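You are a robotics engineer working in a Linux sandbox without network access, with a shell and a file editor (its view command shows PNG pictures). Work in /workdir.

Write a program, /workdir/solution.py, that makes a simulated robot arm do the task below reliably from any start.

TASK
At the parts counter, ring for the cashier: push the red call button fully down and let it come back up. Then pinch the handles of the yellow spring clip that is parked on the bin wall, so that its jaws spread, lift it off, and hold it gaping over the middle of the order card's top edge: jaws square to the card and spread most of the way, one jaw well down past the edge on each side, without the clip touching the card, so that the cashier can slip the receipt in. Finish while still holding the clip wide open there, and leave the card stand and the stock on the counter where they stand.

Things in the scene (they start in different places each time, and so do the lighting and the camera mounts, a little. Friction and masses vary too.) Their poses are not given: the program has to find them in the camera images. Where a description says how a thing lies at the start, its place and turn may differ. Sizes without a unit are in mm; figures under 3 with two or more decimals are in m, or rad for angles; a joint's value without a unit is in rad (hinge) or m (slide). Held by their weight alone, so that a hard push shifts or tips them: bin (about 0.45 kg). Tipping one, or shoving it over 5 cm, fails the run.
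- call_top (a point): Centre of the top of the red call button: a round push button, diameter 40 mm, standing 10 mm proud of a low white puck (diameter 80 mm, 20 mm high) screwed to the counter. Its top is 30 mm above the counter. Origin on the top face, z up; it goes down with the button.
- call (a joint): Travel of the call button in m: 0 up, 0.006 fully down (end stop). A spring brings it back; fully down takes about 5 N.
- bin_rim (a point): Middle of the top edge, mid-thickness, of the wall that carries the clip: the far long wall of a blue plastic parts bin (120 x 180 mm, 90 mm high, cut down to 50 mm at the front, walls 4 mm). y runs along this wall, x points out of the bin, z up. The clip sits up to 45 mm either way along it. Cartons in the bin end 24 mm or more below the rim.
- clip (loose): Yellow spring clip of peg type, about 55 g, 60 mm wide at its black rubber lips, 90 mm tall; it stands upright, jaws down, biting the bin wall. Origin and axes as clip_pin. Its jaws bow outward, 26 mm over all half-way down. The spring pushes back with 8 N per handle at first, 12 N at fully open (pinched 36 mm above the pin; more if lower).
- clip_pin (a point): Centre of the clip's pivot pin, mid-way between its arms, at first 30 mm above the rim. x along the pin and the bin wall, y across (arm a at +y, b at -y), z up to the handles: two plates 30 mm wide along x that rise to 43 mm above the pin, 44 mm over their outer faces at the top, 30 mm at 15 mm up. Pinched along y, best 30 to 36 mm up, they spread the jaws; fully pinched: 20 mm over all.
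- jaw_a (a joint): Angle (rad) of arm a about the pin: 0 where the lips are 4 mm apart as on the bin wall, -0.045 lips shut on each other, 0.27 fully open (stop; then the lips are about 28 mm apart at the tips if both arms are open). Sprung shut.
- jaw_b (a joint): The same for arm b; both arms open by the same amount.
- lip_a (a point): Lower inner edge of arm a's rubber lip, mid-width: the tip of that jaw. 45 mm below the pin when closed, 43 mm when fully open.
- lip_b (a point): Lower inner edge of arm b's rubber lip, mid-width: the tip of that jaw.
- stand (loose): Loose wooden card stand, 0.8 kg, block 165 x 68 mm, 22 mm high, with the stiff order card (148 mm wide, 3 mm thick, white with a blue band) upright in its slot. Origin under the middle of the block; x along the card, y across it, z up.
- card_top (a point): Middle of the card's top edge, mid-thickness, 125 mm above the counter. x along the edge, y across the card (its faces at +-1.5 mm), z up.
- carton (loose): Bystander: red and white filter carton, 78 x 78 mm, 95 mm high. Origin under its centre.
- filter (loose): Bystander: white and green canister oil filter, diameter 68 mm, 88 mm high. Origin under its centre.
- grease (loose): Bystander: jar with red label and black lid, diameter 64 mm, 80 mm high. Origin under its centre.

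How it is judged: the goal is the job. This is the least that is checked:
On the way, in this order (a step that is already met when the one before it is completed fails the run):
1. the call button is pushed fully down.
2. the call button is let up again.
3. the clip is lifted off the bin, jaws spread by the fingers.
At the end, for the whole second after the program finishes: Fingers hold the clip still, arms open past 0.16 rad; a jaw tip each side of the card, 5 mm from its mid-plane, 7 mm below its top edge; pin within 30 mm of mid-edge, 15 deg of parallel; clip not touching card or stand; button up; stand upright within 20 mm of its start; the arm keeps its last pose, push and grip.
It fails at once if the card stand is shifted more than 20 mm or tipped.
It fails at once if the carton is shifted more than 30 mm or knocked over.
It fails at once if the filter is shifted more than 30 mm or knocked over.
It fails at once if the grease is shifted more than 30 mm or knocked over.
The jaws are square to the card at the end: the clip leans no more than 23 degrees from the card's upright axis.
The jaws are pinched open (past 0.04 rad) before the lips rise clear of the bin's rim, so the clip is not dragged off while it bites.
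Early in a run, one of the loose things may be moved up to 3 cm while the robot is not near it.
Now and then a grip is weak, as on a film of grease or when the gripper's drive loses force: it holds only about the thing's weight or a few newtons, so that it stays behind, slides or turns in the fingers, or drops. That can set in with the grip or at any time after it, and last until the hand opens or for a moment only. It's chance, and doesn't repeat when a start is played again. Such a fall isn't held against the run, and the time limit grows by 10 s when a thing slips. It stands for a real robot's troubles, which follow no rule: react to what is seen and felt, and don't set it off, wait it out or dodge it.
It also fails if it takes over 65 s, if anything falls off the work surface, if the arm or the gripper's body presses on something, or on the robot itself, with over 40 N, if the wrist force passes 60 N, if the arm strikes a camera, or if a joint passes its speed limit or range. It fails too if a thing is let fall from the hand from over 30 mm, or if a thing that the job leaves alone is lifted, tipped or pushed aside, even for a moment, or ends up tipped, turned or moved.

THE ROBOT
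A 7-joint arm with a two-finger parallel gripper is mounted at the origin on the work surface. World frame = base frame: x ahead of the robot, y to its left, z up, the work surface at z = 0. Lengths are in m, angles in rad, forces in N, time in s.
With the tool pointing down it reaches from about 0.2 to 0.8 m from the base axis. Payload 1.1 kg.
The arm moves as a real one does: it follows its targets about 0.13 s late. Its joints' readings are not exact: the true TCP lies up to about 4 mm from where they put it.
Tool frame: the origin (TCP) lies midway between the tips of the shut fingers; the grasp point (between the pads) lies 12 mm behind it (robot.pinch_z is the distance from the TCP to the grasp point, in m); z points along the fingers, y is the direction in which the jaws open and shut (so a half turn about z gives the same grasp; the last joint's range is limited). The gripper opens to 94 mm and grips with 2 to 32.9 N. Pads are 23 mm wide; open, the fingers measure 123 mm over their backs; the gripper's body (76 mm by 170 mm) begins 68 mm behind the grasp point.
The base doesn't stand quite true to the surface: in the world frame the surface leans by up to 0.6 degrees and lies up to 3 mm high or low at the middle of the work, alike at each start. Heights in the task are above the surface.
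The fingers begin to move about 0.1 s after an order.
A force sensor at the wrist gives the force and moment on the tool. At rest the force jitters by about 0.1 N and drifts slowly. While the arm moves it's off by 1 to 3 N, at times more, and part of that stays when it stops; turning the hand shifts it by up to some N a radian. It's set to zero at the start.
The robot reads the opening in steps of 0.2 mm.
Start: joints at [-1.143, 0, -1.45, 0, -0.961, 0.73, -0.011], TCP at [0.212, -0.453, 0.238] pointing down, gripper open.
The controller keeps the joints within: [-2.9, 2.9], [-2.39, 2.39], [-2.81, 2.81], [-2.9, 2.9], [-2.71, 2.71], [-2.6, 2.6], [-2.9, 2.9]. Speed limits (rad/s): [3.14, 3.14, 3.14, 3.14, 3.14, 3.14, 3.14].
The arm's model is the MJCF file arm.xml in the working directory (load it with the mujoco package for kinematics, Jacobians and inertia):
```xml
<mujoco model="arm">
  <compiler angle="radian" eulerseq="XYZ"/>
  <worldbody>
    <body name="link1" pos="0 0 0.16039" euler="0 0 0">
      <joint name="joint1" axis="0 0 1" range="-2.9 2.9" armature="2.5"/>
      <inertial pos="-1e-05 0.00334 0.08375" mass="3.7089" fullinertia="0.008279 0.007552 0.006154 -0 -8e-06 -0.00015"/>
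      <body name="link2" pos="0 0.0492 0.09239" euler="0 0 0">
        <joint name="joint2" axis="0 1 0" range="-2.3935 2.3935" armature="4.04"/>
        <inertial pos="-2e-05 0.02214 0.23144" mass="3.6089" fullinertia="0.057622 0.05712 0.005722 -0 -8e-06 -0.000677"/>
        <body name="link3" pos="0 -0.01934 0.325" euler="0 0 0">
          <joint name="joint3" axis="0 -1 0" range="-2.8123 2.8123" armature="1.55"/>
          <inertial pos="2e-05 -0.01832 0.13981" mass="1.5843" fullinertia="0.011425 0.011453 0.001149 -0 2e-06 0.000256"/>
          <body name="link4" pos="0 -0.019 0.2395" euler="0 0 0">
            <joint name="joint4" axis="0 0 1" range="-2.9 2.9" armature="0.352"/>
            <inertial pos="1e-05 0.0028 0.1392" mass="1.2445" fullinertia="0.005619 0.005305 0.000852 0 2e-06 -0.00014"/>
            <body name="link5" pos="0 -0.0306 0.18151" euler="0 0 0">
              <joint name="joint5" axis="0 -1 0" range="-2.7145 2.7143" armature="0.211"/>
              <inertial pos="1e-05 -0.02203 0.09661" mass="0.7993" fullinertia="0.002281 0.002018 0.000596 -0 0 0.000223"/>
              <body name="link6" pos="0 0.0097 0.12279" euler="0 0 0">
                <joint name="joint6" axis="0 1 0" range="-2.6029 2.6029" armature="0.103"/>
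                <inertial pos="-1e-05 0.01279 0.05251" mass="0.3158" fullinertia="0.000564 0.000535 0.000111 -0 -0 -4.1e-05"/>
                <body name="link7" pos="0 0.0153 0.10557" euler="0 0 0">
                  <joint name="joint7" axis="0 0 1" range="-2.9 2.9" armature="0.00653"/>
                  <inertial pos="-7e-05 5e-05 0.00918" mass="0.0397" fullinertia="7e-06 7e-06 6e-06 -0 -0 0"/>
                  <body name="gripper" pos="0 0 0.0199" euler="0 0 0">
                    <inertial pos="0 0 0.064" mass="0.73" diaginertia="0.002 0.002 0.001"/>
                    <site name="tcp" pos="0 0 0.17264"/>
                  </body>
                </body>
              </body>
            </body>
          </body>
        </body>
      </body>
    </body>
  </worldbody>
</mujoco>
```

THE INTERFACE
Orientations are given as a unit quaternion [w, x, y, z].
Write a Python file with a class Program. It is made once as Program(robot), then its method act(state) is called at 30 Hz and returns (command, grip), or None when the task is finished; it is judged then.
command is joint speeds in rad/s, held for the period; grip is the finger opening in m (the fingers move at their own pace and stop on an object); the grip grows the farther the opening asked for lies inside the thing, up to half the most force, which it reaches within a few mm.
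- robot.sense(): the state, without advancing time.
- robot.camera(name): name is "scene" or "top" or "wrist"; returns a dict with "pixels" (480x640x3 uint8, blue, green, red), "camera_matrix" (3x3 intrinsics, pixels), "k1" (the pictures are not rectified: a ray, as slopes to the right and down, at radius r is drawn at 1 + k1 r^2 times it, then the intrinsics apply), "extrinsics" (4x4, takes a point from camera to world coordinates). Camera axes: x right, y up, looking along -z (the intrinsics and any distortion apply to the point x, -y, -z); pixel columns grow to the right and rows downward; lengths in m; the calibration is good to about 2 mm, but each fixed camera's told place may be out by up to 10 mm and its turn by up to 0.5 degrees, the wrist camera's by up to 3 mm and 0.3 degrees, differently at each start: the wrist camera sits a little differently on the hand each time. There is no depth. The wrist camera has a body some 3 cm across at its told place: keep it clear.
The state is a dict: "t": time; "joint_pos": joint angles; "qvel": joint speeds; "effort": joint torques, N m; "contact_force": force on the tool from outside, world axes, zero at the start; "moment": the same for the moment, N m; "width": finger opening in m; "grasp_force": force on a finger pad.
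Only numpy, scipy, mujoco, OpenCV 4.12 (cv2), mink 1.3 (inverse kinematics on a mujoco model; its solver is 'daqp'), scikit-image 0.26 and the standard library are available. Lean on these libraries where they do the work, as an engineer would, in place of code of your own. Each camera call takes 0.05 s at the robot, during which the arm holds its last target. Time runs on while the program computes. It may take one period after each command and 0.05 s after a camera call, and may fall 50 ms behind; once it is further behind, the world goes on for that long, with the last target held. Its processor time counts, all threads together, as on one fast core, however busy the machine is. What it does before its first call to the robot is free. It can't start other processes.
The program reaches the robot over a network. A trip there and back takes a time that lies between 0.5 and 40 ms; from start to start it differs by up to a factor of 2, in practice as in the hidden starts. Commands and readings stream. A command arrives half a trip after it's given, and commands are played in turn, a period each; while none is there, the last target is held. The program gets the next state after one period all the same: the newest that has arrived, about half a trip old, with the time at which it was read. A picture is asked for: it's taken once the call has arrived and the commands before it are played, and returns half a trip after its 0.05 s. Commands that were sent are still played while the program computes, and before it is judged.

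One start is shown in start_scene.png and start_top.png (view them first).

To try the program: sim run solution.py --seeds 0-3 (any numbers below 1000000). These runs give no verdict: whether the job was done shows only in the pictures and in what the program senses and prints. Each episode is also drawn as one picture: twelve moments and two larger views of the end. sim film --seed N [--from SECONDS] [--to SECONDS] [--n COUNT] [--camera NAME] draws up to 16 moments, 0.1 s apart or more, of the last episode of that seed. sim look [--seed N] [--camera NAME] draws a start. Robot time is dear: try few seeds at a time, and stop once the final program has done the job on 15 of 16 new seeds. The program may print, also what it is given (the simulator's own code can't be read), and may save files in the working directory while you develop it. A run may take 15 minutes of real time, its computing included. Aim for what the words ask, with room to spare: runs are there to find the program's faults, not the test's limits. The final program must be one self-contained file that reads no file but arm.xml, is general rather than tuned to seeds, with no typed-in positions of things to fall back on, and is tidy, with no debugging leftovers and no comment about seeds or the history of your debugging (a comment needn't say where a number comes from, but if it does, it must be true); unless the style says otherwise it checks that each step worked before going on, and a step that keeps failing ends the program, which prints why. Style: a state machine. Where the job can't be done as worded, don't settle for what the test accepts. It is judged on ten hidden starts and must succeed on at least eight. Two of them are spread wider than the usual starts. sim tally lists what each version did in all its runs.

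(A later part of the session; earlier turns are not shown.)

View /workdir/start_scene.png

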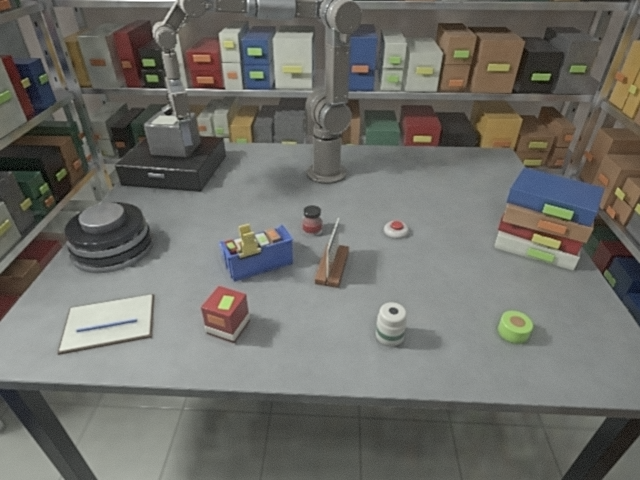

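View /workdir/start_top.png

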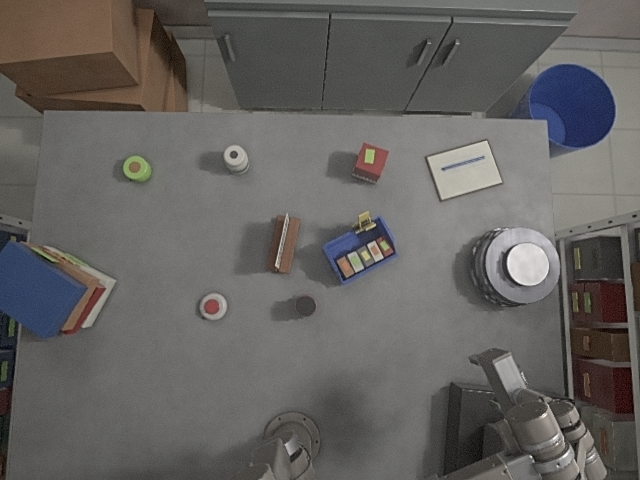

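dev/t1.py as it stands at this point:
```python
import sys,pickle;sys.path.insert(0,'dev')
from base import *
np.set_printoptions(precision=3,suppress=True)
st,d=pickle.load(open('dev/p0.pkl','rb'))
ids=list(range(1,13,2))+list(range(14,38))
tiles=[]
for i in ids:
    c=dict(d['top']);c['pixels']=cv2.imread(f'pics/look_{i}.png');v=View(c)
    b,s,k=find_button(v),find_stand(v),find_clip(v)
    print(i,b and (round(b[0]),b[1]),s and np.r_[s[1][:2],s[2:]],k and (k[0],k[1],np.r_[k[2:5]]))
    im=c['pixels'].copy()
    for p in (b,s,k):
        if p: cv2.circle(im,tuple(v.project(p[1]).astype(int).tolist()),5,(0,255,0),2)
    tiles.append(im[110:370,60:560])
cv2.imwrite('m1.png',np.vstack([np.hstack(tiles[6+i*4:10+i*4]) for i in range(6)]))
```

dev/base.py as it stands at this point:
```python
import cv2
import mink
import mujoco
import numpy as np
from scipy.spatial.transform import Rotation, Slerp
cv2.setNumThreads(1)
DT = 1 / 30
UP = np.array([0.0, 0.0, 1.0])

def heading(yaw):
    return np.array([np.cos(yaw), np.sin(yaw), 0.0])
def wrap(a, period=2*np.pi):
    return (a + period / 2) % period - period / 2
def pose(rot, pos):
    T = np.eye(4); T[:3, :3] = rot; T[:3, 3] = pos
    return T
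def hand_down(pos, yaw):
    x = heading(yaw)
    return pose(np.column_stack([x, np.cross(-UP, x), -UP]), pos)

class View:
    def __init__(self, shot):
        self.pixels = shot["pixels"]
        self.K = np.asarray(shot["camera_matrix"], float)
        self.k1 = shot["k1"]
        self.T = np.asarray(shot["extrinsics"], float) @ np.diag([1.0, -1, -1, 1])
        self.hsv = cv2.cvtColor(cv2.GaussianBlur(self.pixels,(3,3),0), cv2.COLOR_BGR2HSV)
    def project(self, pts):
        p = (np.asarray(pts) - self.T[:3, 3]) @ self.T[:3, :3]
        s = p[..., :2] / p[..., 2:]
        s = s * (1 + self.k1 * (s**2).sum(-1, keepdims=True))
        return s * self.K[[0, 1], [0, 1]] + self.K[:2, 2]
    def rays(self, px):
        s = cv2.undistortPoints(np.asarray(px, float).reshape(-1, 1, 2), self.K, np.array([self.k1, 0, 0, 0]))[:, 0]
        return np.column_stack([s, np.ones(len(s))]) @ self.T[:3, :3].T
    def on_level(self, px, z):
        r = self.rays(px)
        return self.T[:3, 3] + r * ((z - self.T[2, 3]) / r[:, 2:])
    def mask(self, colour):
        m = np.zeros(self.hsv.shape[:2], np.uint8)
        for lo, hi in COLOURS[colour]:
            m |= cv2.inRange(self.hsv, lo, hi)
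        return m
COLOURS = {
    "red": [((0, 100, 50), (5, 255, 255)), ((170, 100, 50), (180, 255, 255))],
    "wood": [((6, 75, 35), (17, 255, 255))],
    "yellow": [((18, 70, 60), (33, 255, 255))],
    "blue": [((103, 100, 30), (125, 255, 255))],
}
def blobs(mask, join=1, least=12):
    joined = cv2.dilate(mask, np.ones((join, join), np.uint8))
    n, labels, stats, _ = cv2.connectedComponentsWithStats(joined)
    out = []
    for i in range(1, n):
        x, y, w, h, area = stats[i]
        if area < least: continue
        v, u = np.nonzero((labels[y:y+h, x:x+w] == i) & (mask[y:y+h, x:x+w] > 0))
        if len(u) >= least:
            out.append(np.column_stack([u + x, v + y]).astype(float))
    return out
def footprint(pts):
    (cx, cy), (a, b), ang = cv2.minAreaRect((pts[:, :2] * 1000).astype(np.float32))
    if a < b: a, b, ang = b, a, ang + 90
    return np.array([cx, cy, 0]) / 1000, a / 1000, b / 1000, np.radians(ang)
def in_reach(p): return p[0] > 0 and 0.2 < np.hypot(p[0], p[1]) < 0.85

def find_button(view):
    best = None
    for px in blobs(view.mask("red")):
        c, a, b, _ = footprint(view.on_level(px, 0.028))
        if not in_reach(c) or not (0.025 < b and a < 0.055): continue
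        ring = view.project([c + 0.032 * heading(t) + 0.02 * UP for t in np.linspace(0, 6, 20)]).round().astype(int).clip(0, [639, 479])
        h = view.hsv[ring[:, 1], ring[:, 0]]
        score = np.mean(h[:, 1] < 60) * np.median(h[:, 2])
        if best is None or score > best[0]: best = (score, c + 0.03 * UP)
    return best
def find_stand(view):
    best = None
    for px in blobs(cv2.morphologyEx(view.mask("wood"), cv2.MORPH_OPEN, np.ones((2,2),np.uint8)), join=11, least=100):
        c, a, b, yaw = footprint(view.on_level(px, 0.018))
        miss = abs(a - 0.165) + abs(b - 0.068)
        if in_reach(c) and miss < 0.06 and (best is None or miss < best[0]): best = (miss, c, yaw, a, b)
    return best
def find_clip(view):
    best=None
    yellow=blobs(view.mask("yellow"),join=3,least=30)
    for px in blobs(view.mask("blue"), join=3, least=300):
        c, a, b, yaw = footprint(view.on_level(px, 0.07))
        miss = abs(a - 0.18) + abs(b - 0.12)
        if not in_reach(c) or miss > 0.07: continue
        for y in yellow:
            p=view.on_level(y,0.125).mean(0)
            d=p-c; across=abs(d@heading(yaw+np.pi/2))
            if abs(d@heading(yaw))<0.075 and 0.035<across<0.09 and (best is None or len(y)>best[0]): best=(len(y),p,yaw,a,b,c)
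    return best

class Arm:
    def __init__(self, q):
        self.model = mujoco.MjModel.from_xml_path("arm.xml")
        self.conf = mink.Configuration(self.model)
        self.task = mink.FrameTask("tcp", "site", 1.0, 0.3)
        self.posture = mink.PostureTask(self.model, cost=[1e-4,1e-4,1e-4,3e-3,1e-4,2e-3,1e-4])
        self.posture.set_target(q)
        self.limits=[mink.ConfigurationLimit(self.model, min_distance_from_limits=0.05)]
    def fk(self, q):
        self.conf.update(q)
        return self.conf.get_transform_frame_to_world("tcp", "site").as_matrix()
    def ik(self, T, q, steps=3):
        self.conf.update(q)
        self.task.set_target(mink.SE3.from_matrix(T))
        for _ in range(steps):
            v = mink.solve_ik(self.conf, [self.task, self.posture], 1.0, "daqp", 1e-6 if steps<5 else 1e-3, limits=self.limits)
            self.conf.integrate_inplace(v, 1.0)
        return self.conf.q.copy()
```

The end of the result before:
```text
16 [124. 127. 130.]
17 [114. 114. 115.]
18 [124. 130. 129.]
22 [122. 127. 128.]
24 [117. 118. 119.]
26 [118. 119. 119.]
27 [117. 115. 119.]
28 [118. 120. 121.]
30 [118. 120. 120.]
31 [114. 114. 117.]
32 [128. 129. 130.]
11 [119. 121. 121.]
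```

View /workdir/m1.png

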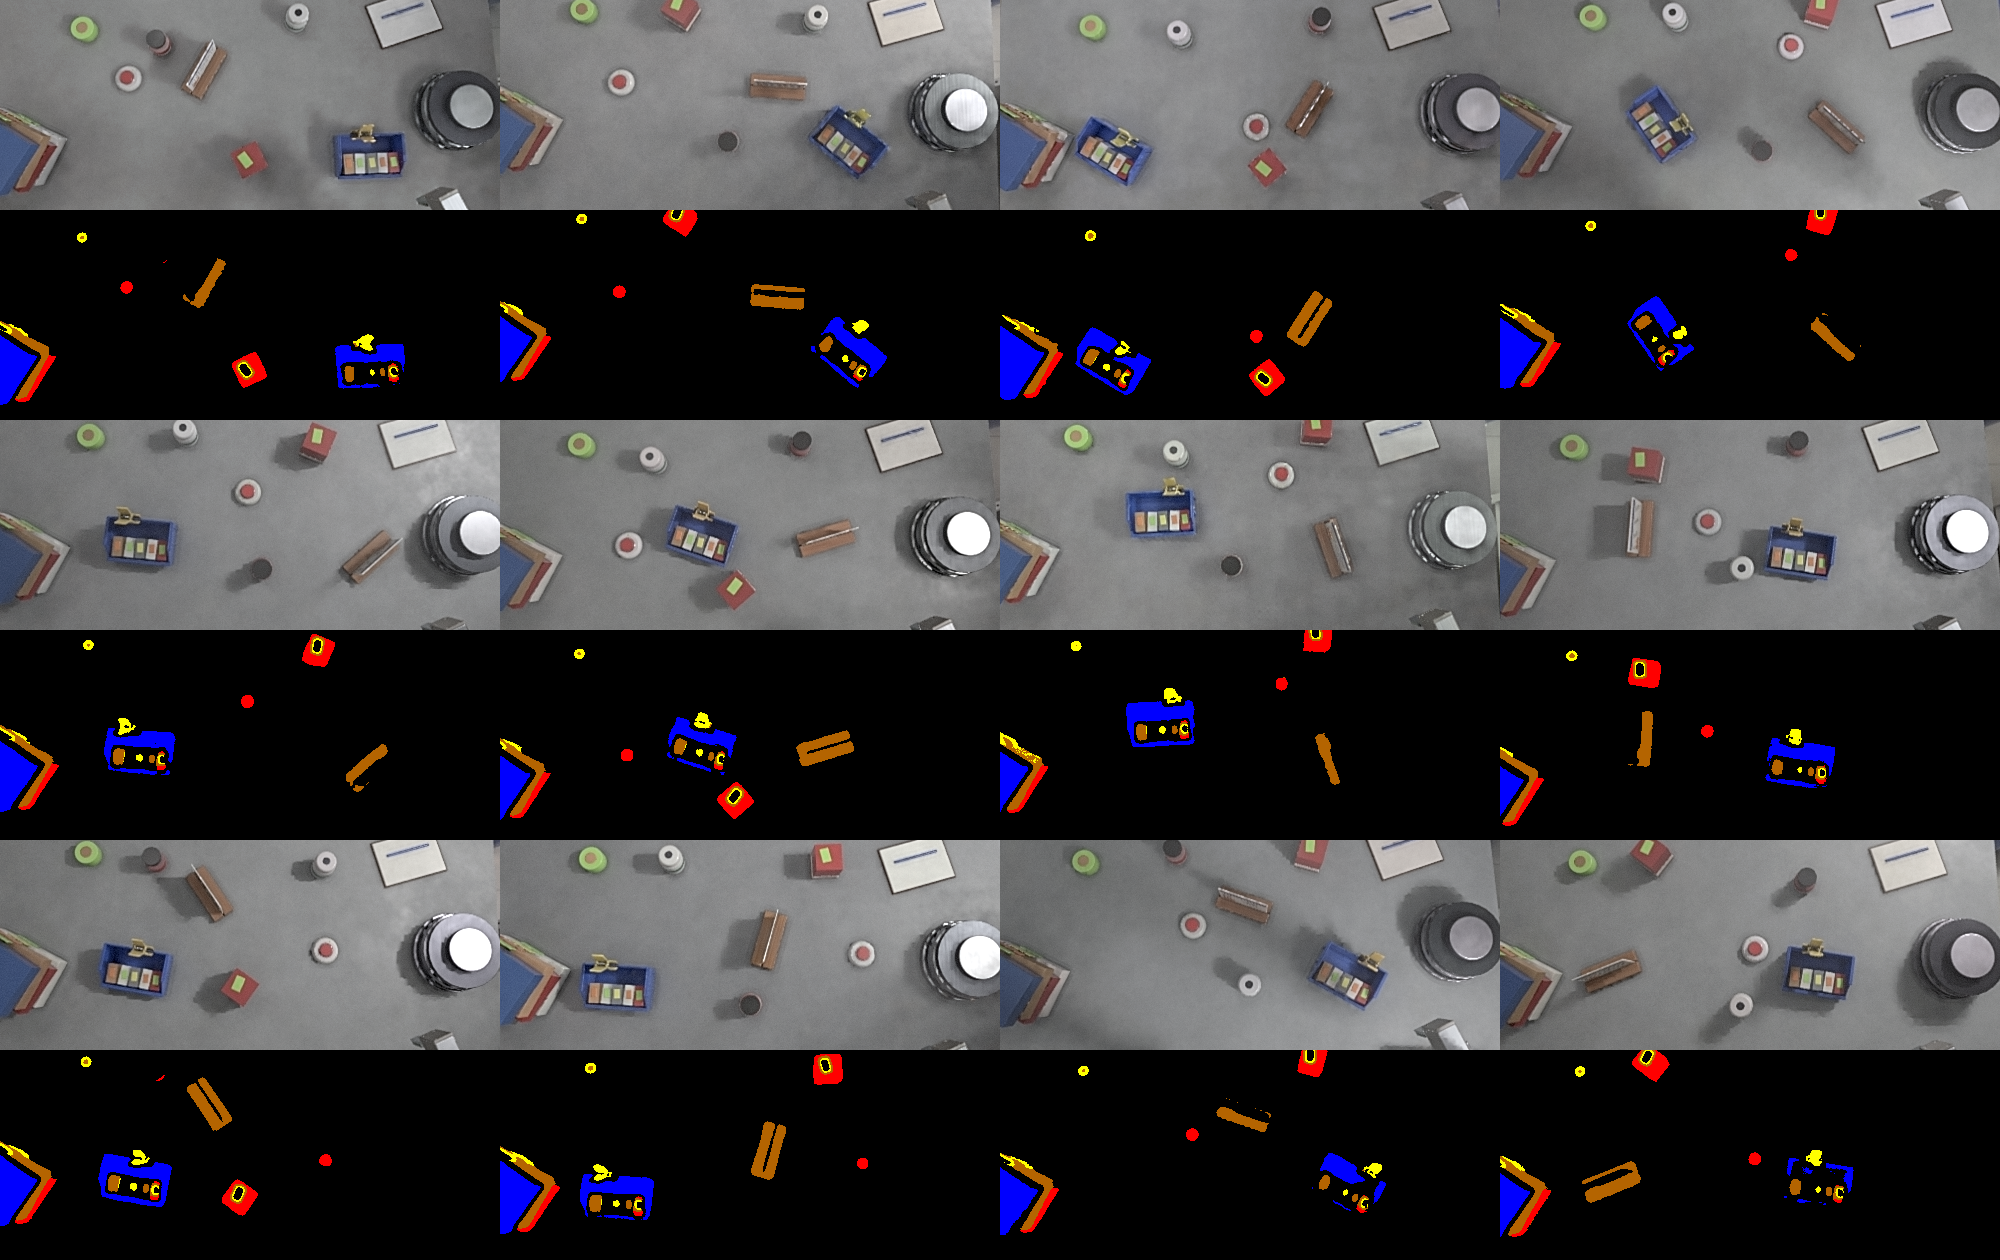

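```bash
cd /workdir; python - <<'E'
s=open('dev/base.py').read()
s=s.replace('''        self.hsv = cv2.cvtColor(cv2.GaussianBlur(self.pixels,(3,3),0), cv2.COLOR_BGR2HSV)''','''        sample = self.pixels[::8, ::8].reshape(-1, 3).astype(float)
        grey = np.median(sample[np.ptp(sample, axis=1) < 0.2 * sample.max(1)], axis=0)
        self.balanced = cv2.transform(self.pixels, np.diag(grey.mean() / grey))
        self.hsv = cv2.cvtColor(cv2.GaussianBlur(self.balanced,(3,3),0), cv2.COLOR_BGR2HSV)''')
a=s.index('COLOURS = {');b=s.index('def blobs')
s=s[:a]+'''COLOURS = {
    "red": [((0, 70, 40), (4, 255, 255)), ((170, 70, 40), (180, 255, 255))],
    "wood": [((5, 55, 30), (16, 255, 255))],
    "yellow": [((17, 55, 45), (32, 255, 255))],
    "blue": [((103, 55, 20), (127, 255, 255))],
}
'''+s[b:]
open('dev/base.py','w').write(s)
E
python dev/t1.py | cut -c1-200
cat > dev/mot.py <<'E'
import pickle
class Base:
    def __init__(s,robot):
        s.r=robot; s.gen=None; s.shots=[]; s.log=[]
        s.arm=Arm(np.array([-1.143, 0, -1.45, 0, -0.961, 0.73, -0.011]))
        s.grip=0.094
    def act(s,st):
        s.st=st
        if s.gen is None: s.q=np.array(st['joint_pos']); s.gen=s.run()
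        s.log.append((st,s.q.copy(),s.grip))
        try: q=next(s.gen)
        except StopIteration:
            import glob
            pickle.dump((s.shots,s.log),open('/workdir/dev/%s_%d.pkl'%(s.name,len(glob.glob('/workdir/dev/%s_*.pkl'%s.name))),'wb')); return None
        v=(q-s.q)/DT; s.q=q
        return v,s.grip
    def shot(s,n,tag=''):
        c=s.r.camera(n); s.shots.append((tag,n,c,s.st)); return View(c)
    def wait(s,t):
        for _ in range(int(round(t/DT))): yield s.q
    def solve(s,T):
        b=np.arctan2(T[1,3],T[0,3]); yaw=np.arctan2(T[1,0],T[0,0])
        return s.arm.ik(T,np.array([b,0.3,-1.2,0,-0.9,0.73,np.clip(wrap(b+np.pi-yaw),-2.8,2.8)]),25)
    def swing(s,T):
        q0=s.q;q1=s.solve(T); n=int(max(0.6,(np.abs(q1-q0)/np.array([.8,.6,.6,1,1,1,1.3])).max())/DT)
        for u in np.arange(1,n+1)/n: yield q0+(q1-q0)*u**3*(10-15*u+6*u*u)
    def line(s,T,speed=0.1):
        T0=s.arm.fk(s.q); sl=Slerp([0,1],Rotation.from_matrix([T0[:3,:3],T[:3,:3]]))
        n=int(max(0.4,np.linalg.norm(T[:3,3]-T0[:3,3])/speed)/DT)
        for u in np.arange(1,n+1)/n:
            w=min(1,u**3*(10-15*u+6*u*u))
            yield s.arm.ik(pose(sl(w).as_matrix(),T0[:3,3]+(T[:3,3]-T0[:3,3])*w),s.q,2)
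    def pick_yaw(s,p,yaw):
        b=np.arctan2(p[1],p[0])+np.pi
        return b+wrap(yaw-b,np.pi)
E
cat dev/base.py dev/mot.py - > dev/probe1.py <<'E'
class Program(Base):
    name='p1'
    def run(s):
        v=s.shot('top'); s.shot('scene'); s.shot('wrist')
        b,st,k=find_button(v),find_stand(v),find_clip(v)
        print(b,st,k)
        p=st[1]; yaw=s.pick_yaw(p,st[2])
        for dz,dx,dyaw in ((0.28,0,0),(0.20,0,0),(0.17,0.0,0),(0.2,-0.03,np.pi/2)):
            y=s.pick_yaw(p,yaw+dyaw)
            yield from s.swing(hand_down(p+UP*dz+dx*heading(y),y)); yield from s.wait(0.5); s.shot('wrist','card')
        yield from s.line(hand_down(p+UP*0.26,y))
        p=k[1]*[1,1,0]; yaw=s.pick_yaw(p,k[2])
        for dz,dx,dyaw in ((0.26,0,0),(0.2,0,0),(0.18,-0.06,0),(0.2,-0.06,np.pi/2)):
            y=s.pick_yaw(p,yaw+dyaw)
            yield from s.swing(hand_down(p+UP*dz+dx*heading(y),y)); yield from s.wait(0.5); s.shot('wrist','clip')
        s.grip=0
        yield from s.line(hand_down(p+UP*0.26,y))
        p=b[1]
        yield from s.swing(hand_down(p+UP*0.2,y)); yield from s.wait(0.5); s.shot('wrist','button')
E
sim run dev/probe1.py --seeds 1; cat > dev/show.py <<'E'
import sys,pickle,cv2,numpy as np
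shots,log=pickle.load(open(sys.argv[1],'rb'))
t=[]
for tag,n,c,st in shots:
    if n=='wrist' and tag:
        im=c['pixels'].copy();cv2.putText(im,'%s %.1f'%(tag,st['t']),(5,20),0,0.6,(0,255,0),2);t.append(im)
while len(t)%3:t.append(t[0]*0)
cv2.imwrite('m1.png',np.vstack([np.hstack(t[i:i+3]) for i in range(0,len(t),3)]))
E
python dev/show.py dev/p1_0.pkl
```

View /workdir/m1.png

```text
1 (190, array([0.522, 0.423, 0.03 ])) [ 0.431 -0.234  1.637  0.164  0.069] (165, array([ 0.657, -0.013,  0.125]), array([1.685, 0.198, 0.14 ]))
3 (178, array([ 0.457, -0.163,  0.03 ])) [0.68  0.036 2.256 0.165 0.074] (194, array([0.554, 0.306, 0.125]), array([1.411, 0.213, 0.133]))
5 (174, array([0.575, 0.303, 0.03 ])) [ 0.589 -0.339  3.048  0.167  0.063] (219, array([0.718, 0.05 , 0.125]), array([1.485, 0.196, 0.14 ]))
7 (165, array([ 0.548, -0.225,  0.03 ])) [ 0.58  -0.05   2.197  0.163  0.068] (157, array([0.64 , 0.278, 0.125]), array([0.8  , 0.204, 0.126]))
9 (154, array([ 0.513, -0.037,  0.03 ])) [0.562 0.306 2.719 0.17  0.063] (238, array([ 0.61 , -0.29 ,  0.125]), array([1.04 , 0.198, 0.14 ]))
11 (174, array([ 0.513, -0.028,  0.03 ])) [0.449 0.397 1.938 0.17  0.073] (187, array([ 0.499, -0.191,  0.125]), array([1.398, 0.196, 0.129]))
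14 (172, array([0.599, 0.35 , 0.03 ])) [0.531 0.122 2.129 0.165 0.068] (199, array([ 0.435, -0.256,  0.125]), array([0.964, 0.201, 0.136]))
15 (178, array([0.626, 0.074, 0.03 ])) [ 0.557 -0.352  0.556  0.163  0.049] (334, array([0.524, 0.479, 0.125]), array([2.22 , 0.208, 0.148]))
16 (180, array([0.615, 0.356, 0.03 ])) [0.618 0.109 2.387 0.167 0.064] (181, array([ 0.43 , -0.324,  0.125]), array([1.577, 0.203, 0.125]))
17 (168, array([0.601, 0.378, 0.03 ])) [ 0.575 -0.1    1.466  0.16   0.066] (150, array([ 0.473, -0.314,  0.125]), array([0.855, 0.197, 0.133]))
18 (170, array([ 0.46 , -0.031,  0.03 ])) [ 0.507 -0.193  2.535  0.165  0.07 ] (112, array([0.424, 0.332, 0.125]), array([1.043, 0.211, 0.128]))
19 (169, array([0.407, 0.423, 0.03 ])) [ 0.609 -0.031  3.125  0.167  0.067] (198, array([ 0.449, -0.182,  0.125]), array([0.974, 0.198, 0.134]))
20 (158, array([0.522, 0.238, 0.03 ])) [0.615 0.04  2.469 0.162 0.066] (172, array([ 0.546, -0.332,  0.125]), array([1.466, 0.207, 0.131]))
21 (162, array([0.627, 0.347, 0.03 ])) [ 0.42  -0.338  2.625  0.161  0.063] (228, array([0.599, 0.149, 0.125]), array([2.264, 0.201, 0.141]))
22 (194, array([ 0.705, -0.143,  0.03 ])) [ 0.441 -0.257  0.584  0.158  0.058] (119, array([0.464, 0.176, 0.125]), array([0.604, 0.202, 0.127]))
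23 (156, array([0.366, 0.387, 0.03 ])) [ 0.635 -0.024  2.956  0.168  0.073] (182, array([ 0.58 , -0.118,  0.125]), array([2.007, 0.201, 0.134]))
24 (165, array([ 0.625, -0.008,  0.03 ])) [ 0.42  -0.365  2.313  0.162  0.061] (178, array([0.541, 0.329, 0.125]), array([1.477, 0.209, 0.131]))
25 (180, array([ 0.701, -0.091,  0.03 ])) [ 0.425 -0.328  2.944  0.166  0.065] (158, array([0.665, 0.192, 0.125]), array([0.606, 0.213, 0.13 ]))
26 (172, array([0.472, 0.351, 0.03 ])) [ 0.477 -0.238  1.833  0.165  0.068] (170, array([0.552, 0.116, 0.125]), array([1.243, 0.196, 0.13 ]))
27 (176, array([ 0.677, -0.113,  0.03 ])) [ 0.446 -0.245  0.221  0.154  0.038] (181, array([0.625, 0.202, 0.125]), array([1.576, 0.204, 0.138]))
28 (156, array([0.537, 0.113, 0.03 ])) [0.515 0.296 2.918 0.169 0.06 ] (173, array([ 0.503, -0.137,  0.125]), array([1.395, 0.194, 0.131]))
29 (199, array([0.705, 0.098, 0.03 ])) [0.492 0.312 2.161 0.169 0.071] (187, array([ 0.494, -0.44 ,  0.125]), array([1.36 , 0.225, 0.145]))
30 (183, array([ 0.504, -0.236,  0.03 ])) [0.682 0.106 0.565 0.167 0.069] (165, array([0.509, 0.288, 0.125]), array([1.38, 0.21, 0.13]))
31 (179, array([ 0.491, -0.346,  0.03 ])) [ 0.535 -0.072  2.848  0.17   0.071] (196, array([0.471, 0.391, 0.125]), array([1.501, 0.214, 0.127]))
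32 (171, array([0.589, 0.158, 0.03 ])) [0.645 0.002 1.211 0.161 0.067] (186, array([ 0.464, -0.348,  0.125]), array([1.017, 0.194, 0.087]))
33 (180, array([0.455, 0.191, 0.03 ])) [ 0.556 -0.343  3.096  0.161  0.062] (169, array([0.615, 0.033, 0.125]), array([1.797, 0.196, 0.136]))
34 (184, array([ 0.497, -0.378,  0.03 ])) [0.621 0.058 0.075 0.166 0.069] (201, array([0.489, 0.24 , 0.125]), array([1.253, 0.208, 0.13 ]))
35 (163, array([0.56 , 0.426, 0.03 ])) [ 0.385 -0.162  3.107  0.163  0.071] (194, array([0.635, 0.114, 0.125]), array([1.348, 0.197, 0.136]))
36 (182, array([ 0.566, -0.235,  0.03 ])) [ 0.489 -0.021  2.993  0.168  0.071] (152, array([0.499, 0.185, 0.125]), array([1.398, 0.204, 0.131]))
37 (176, array([0.644, 0.004, 0.03 ])) [0.526 0.397 2.155 0.174 0.075] (190, array([ 0.451, -0.165,  0.125]), array([1.55 , 0.197, 0.131]))
seed 1: ran (15.86 s)
  peaks (forces smoothed over 0.04 s; joint_speed as a share of its limit): {'wrist_N': 2.67, 'joint_speed': 0.76}
  printed:
    (np.float64(189.5), array([0.52191235, 0.42286649, 0.03      ])) (0.0011958236694335767, array([ 0.43134109, -0.23413361,  0.        ]), np.float64(1.6365540642950216), 0.1644959411621094, 0.06869176483154296) (165, array([ 0.65671012, -0.01282829,  0.125     ]), np.float64(1.6846071235130564), 0.19774429321289064, 0.14009326171875, array([ 0.58451086, -0.00357292,  0.        ]))
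seed 1 drawn, picture: /workdir/pics/film_2_1.png
1 run
```

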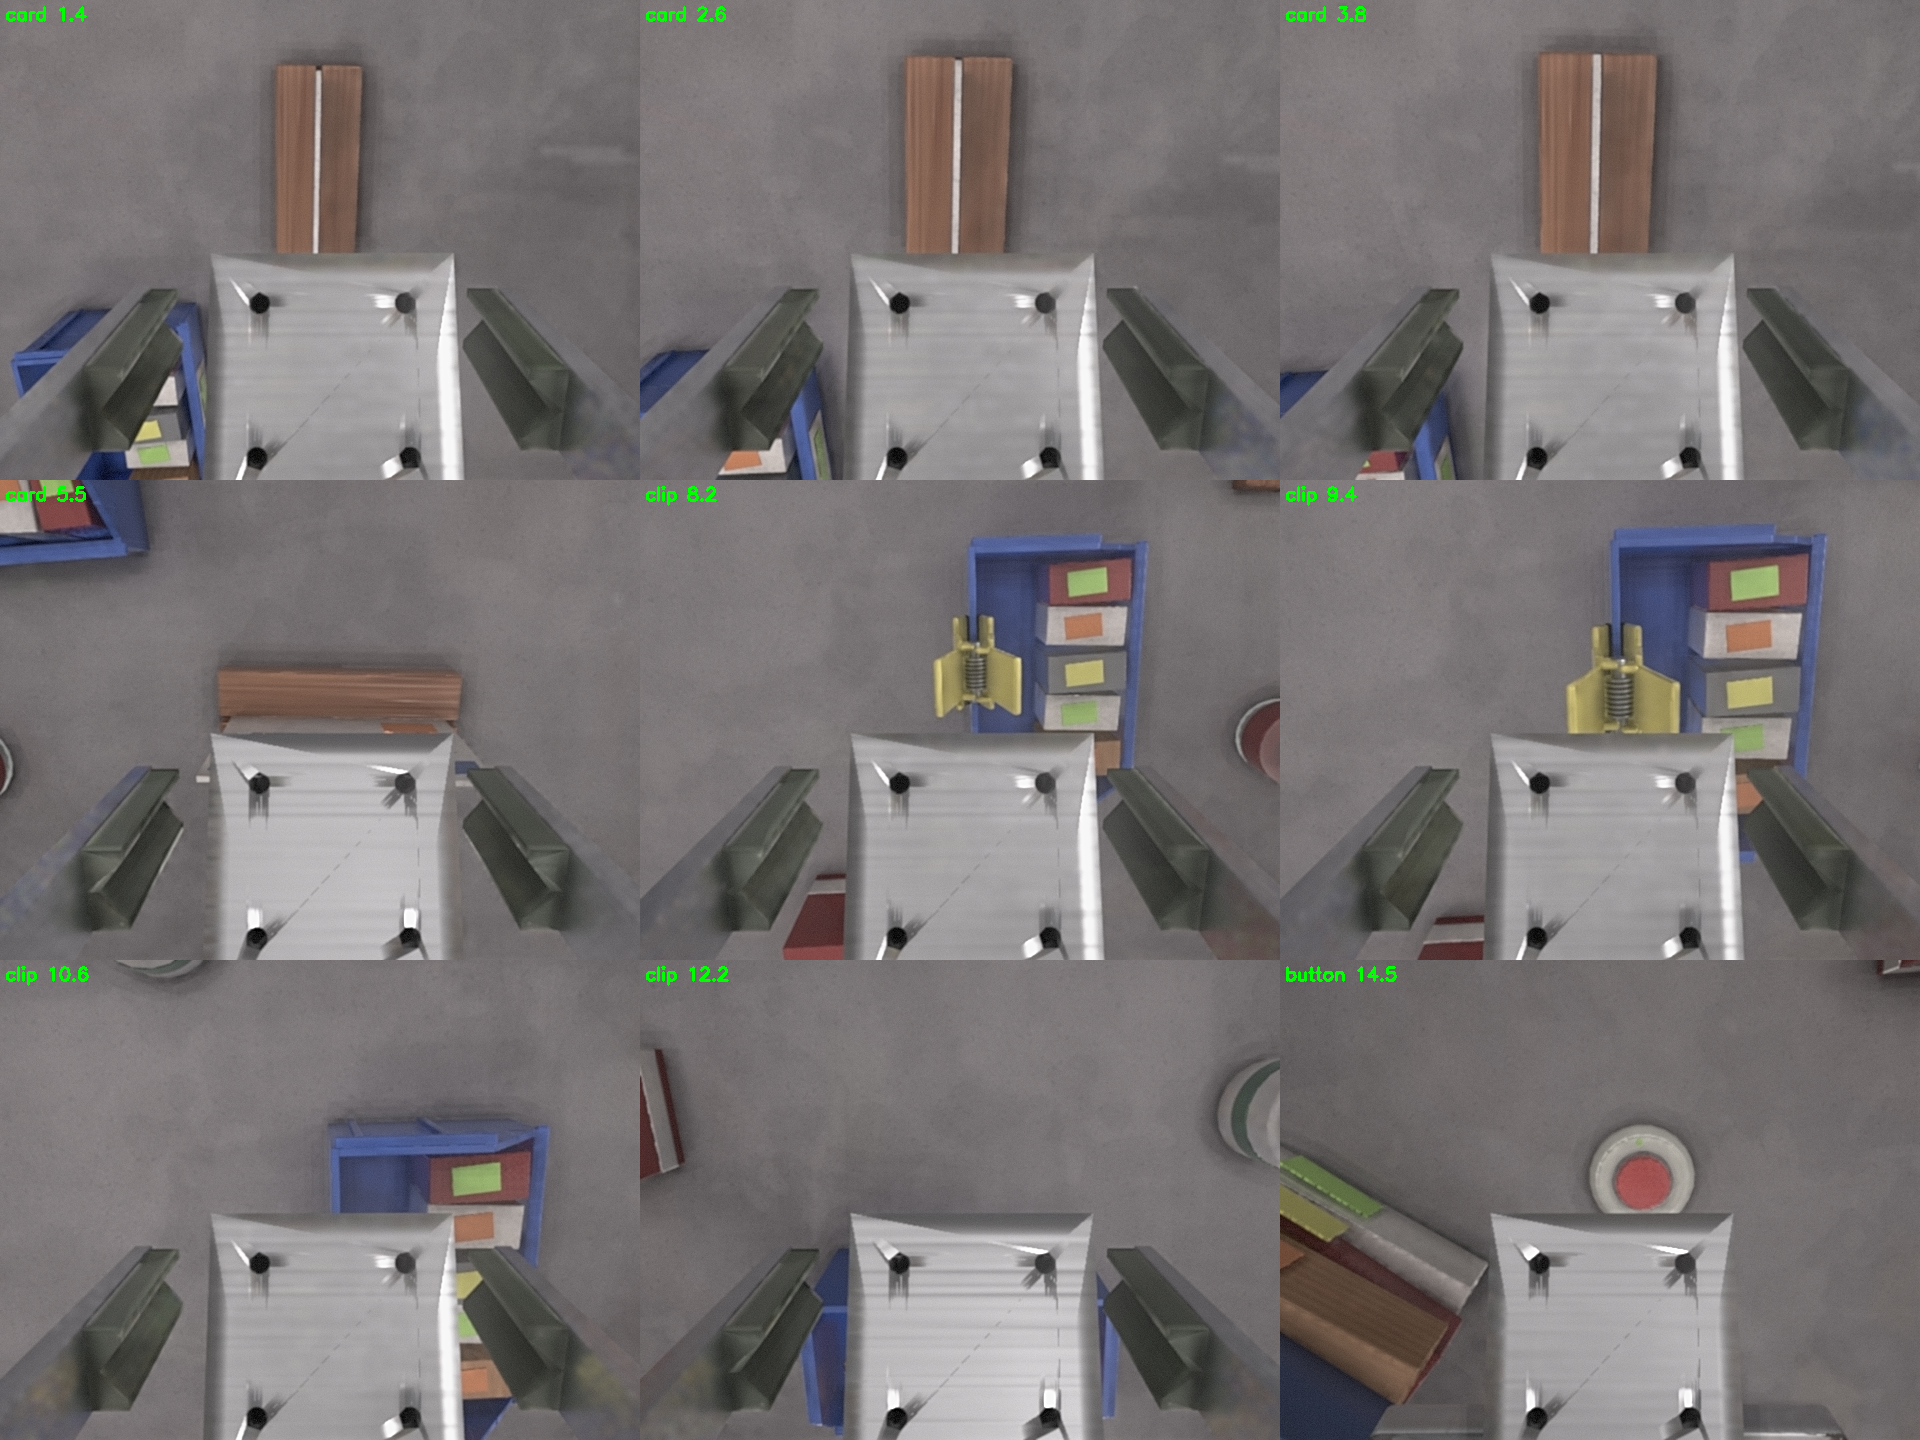

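```bash
cd /workdir; cat > dev/t3.py <<'E'
import sys,pickle;sys.path.insert(0,'dev')
from base import *
np.set_printoptions(precision=4,suppress=True,linewidth=200)
shots,log=pickle.load(open('dev/p1_0.pkl','rb'))
arm=Arm(log[0][1])
for tag,n,c,st in shots:
    if n=='wrist':
        T=arm.fk(st['joint_pos']);X=np.linalg.inv(T)@c['extrinsics']
        q=[l[1] for l in log if l[0]['t']==st['t']][0]
        print(tag,X[:3,3],Rotation.from_matrix(X[:3,:3]).as_rotvec(),'err',(T-arm.fk(q))[:3,3]*1000,st['joint_pos']-q,st['contact_force'])
print(np.diff([l[0]['t'] for l in log])[:50])
W=[c['pixels'] for t,n,c,s in shots if n=='wrist']
a=cv2.resize(W[5][110:260,260:410],None,fx=6,fy=6,interpolation=cv2.INTER_CUBIC)
b=cv2.resize(W[6][120:270,260:410],None,fx=6,fy=6,interpolation=cv2.INTER_CUBIC)
c=cv2.resize(np.hstack([W[2][270:470,60:240],W[2][270:470,440:620]]),None,fx=5,fy=5,interpolation=cv2.INTER_CUBIC)
cv2.imwrite('m1.png',np.vstack([np.hstack([a,b]),c]))
E
python dev/t3.py
```

View /workdir/m1.png

View /workdir/pics/film_2_1.png

```text
 [-0.0699  0.0025 -0.1519] [ 2.0784 -2.0799 -0.2771] err [0. 0. 0.] [0. 0. 0. 0. 0. 0. 0.] [0. 0. 0.]
card [-0.0698  0.0025 -0.1519] [ 2.0784 -2.08   -0.2771] err [ 0.1686 -1.0383  0.392 ] [-0.0018  0.0002  0.0008  0.0001  0.0007 -0.0004 -0.0002] [-0.9065 -0.5283 -0.2049]
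card [-0.0699  0.0025 -0.1519] [ 2.0785 -2.0799 -0.2772] err [ 0.5947 -0.2863  1.5319] [-0.     -0.0013  0.0019  0.0001 -0.0002  0.0002 -0.    ] [-1.3461 -0.5544 -0.0803]
card [-0.0699  0.0025 -0.1519] [ 2.0785 -2.0799 -0.2771] err [ 0.5652 -0.2695  0.7753] [-0.     -0.0004  0.0012  0.0001  0.0003 -0.     -0.    ] [-1.3553 -0.6624 -0.0352]
card [-0.0699  0.0025 -0.1519] [ 2.0785 -2.0799 -0.2771] err [ 0.2165 -0.0613  0.3332] [ 0.     -0.0007 -0.0001  0.0001  0.0002 -0.0006  0.0003] [ 1.5222  4.1981 -0.1913]
clip [-0.0698  0.0025 -0.1519] [ 2.0784 -2.08   -0.2772] err [ 0.0506 -0.5074  1.2714] [-0.0008 -0.0014  0.0008  0.0001 -0.0004 -0.     -0.0002] [-1.2507 -0.6605 -0.0575]
clip [-0.0699  0.0025 -0.1519] [ 2.0785 -2.0799 -0.2772] err [0.6457 0.0299 0.9353] [ 0.     -0.0001  0.0016  0.0001  0.0003  0.0001 -0.    ] [-1.083  -0.4089  0.2927]
clip [-0.0699  0.0025 -0.1519] [ 2.0784 -2.0799 -0.2771] err [ 0.0272 -0.7824  0.321 ] [-0.0005 -0.0004  0.0001 -0.0012  0.0002  0.      0.    ] [-1.2002 -0.4432 -0.0662]
clip [-0.0699  0.0025 -0.1519] [ 2.0784 -2.08   -0.2772] err [ 0.5541 -1.1453  1.1143] [-0.0009 -0.0009  0.0009 -0.0012  0.0002 -0.0006 -0.    ] [1.2254 4.4452 0.0816]
button [-0.0698  0.0025 -0.1519] [ 2.0784 -2.08   -0.2771] err [15.5267 11.3044 -5.17  ] [-0.0023 -0.0003 -0.0339  0.002   0.1199  0.0498 -0.0003] [1.367  4.3103 0.2293]
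[0.2    0.0333 0.0334 0.0333 0.0333 0.0334 0.0333 0.0333 0.0334 0.0333 0.0333 0.0334 0.0333 0.0333 0.0334 0.0333 0.0333 0.0334 0.0333 0.0333 0.0334 0.0333 0.0333 0.0334 0.0333 0.0333 0.0334 0.0333
 0.0333 0.0334 0.0333 0.0333 0.0334 0.0333 0.0333 0.0334 0.0333 0.0333 0.1    0.0334 0.0333 0.0333 0.0334 0.0333 0.0333 0.0334 0.0333 0.0333 0.0334 0.0333]
```

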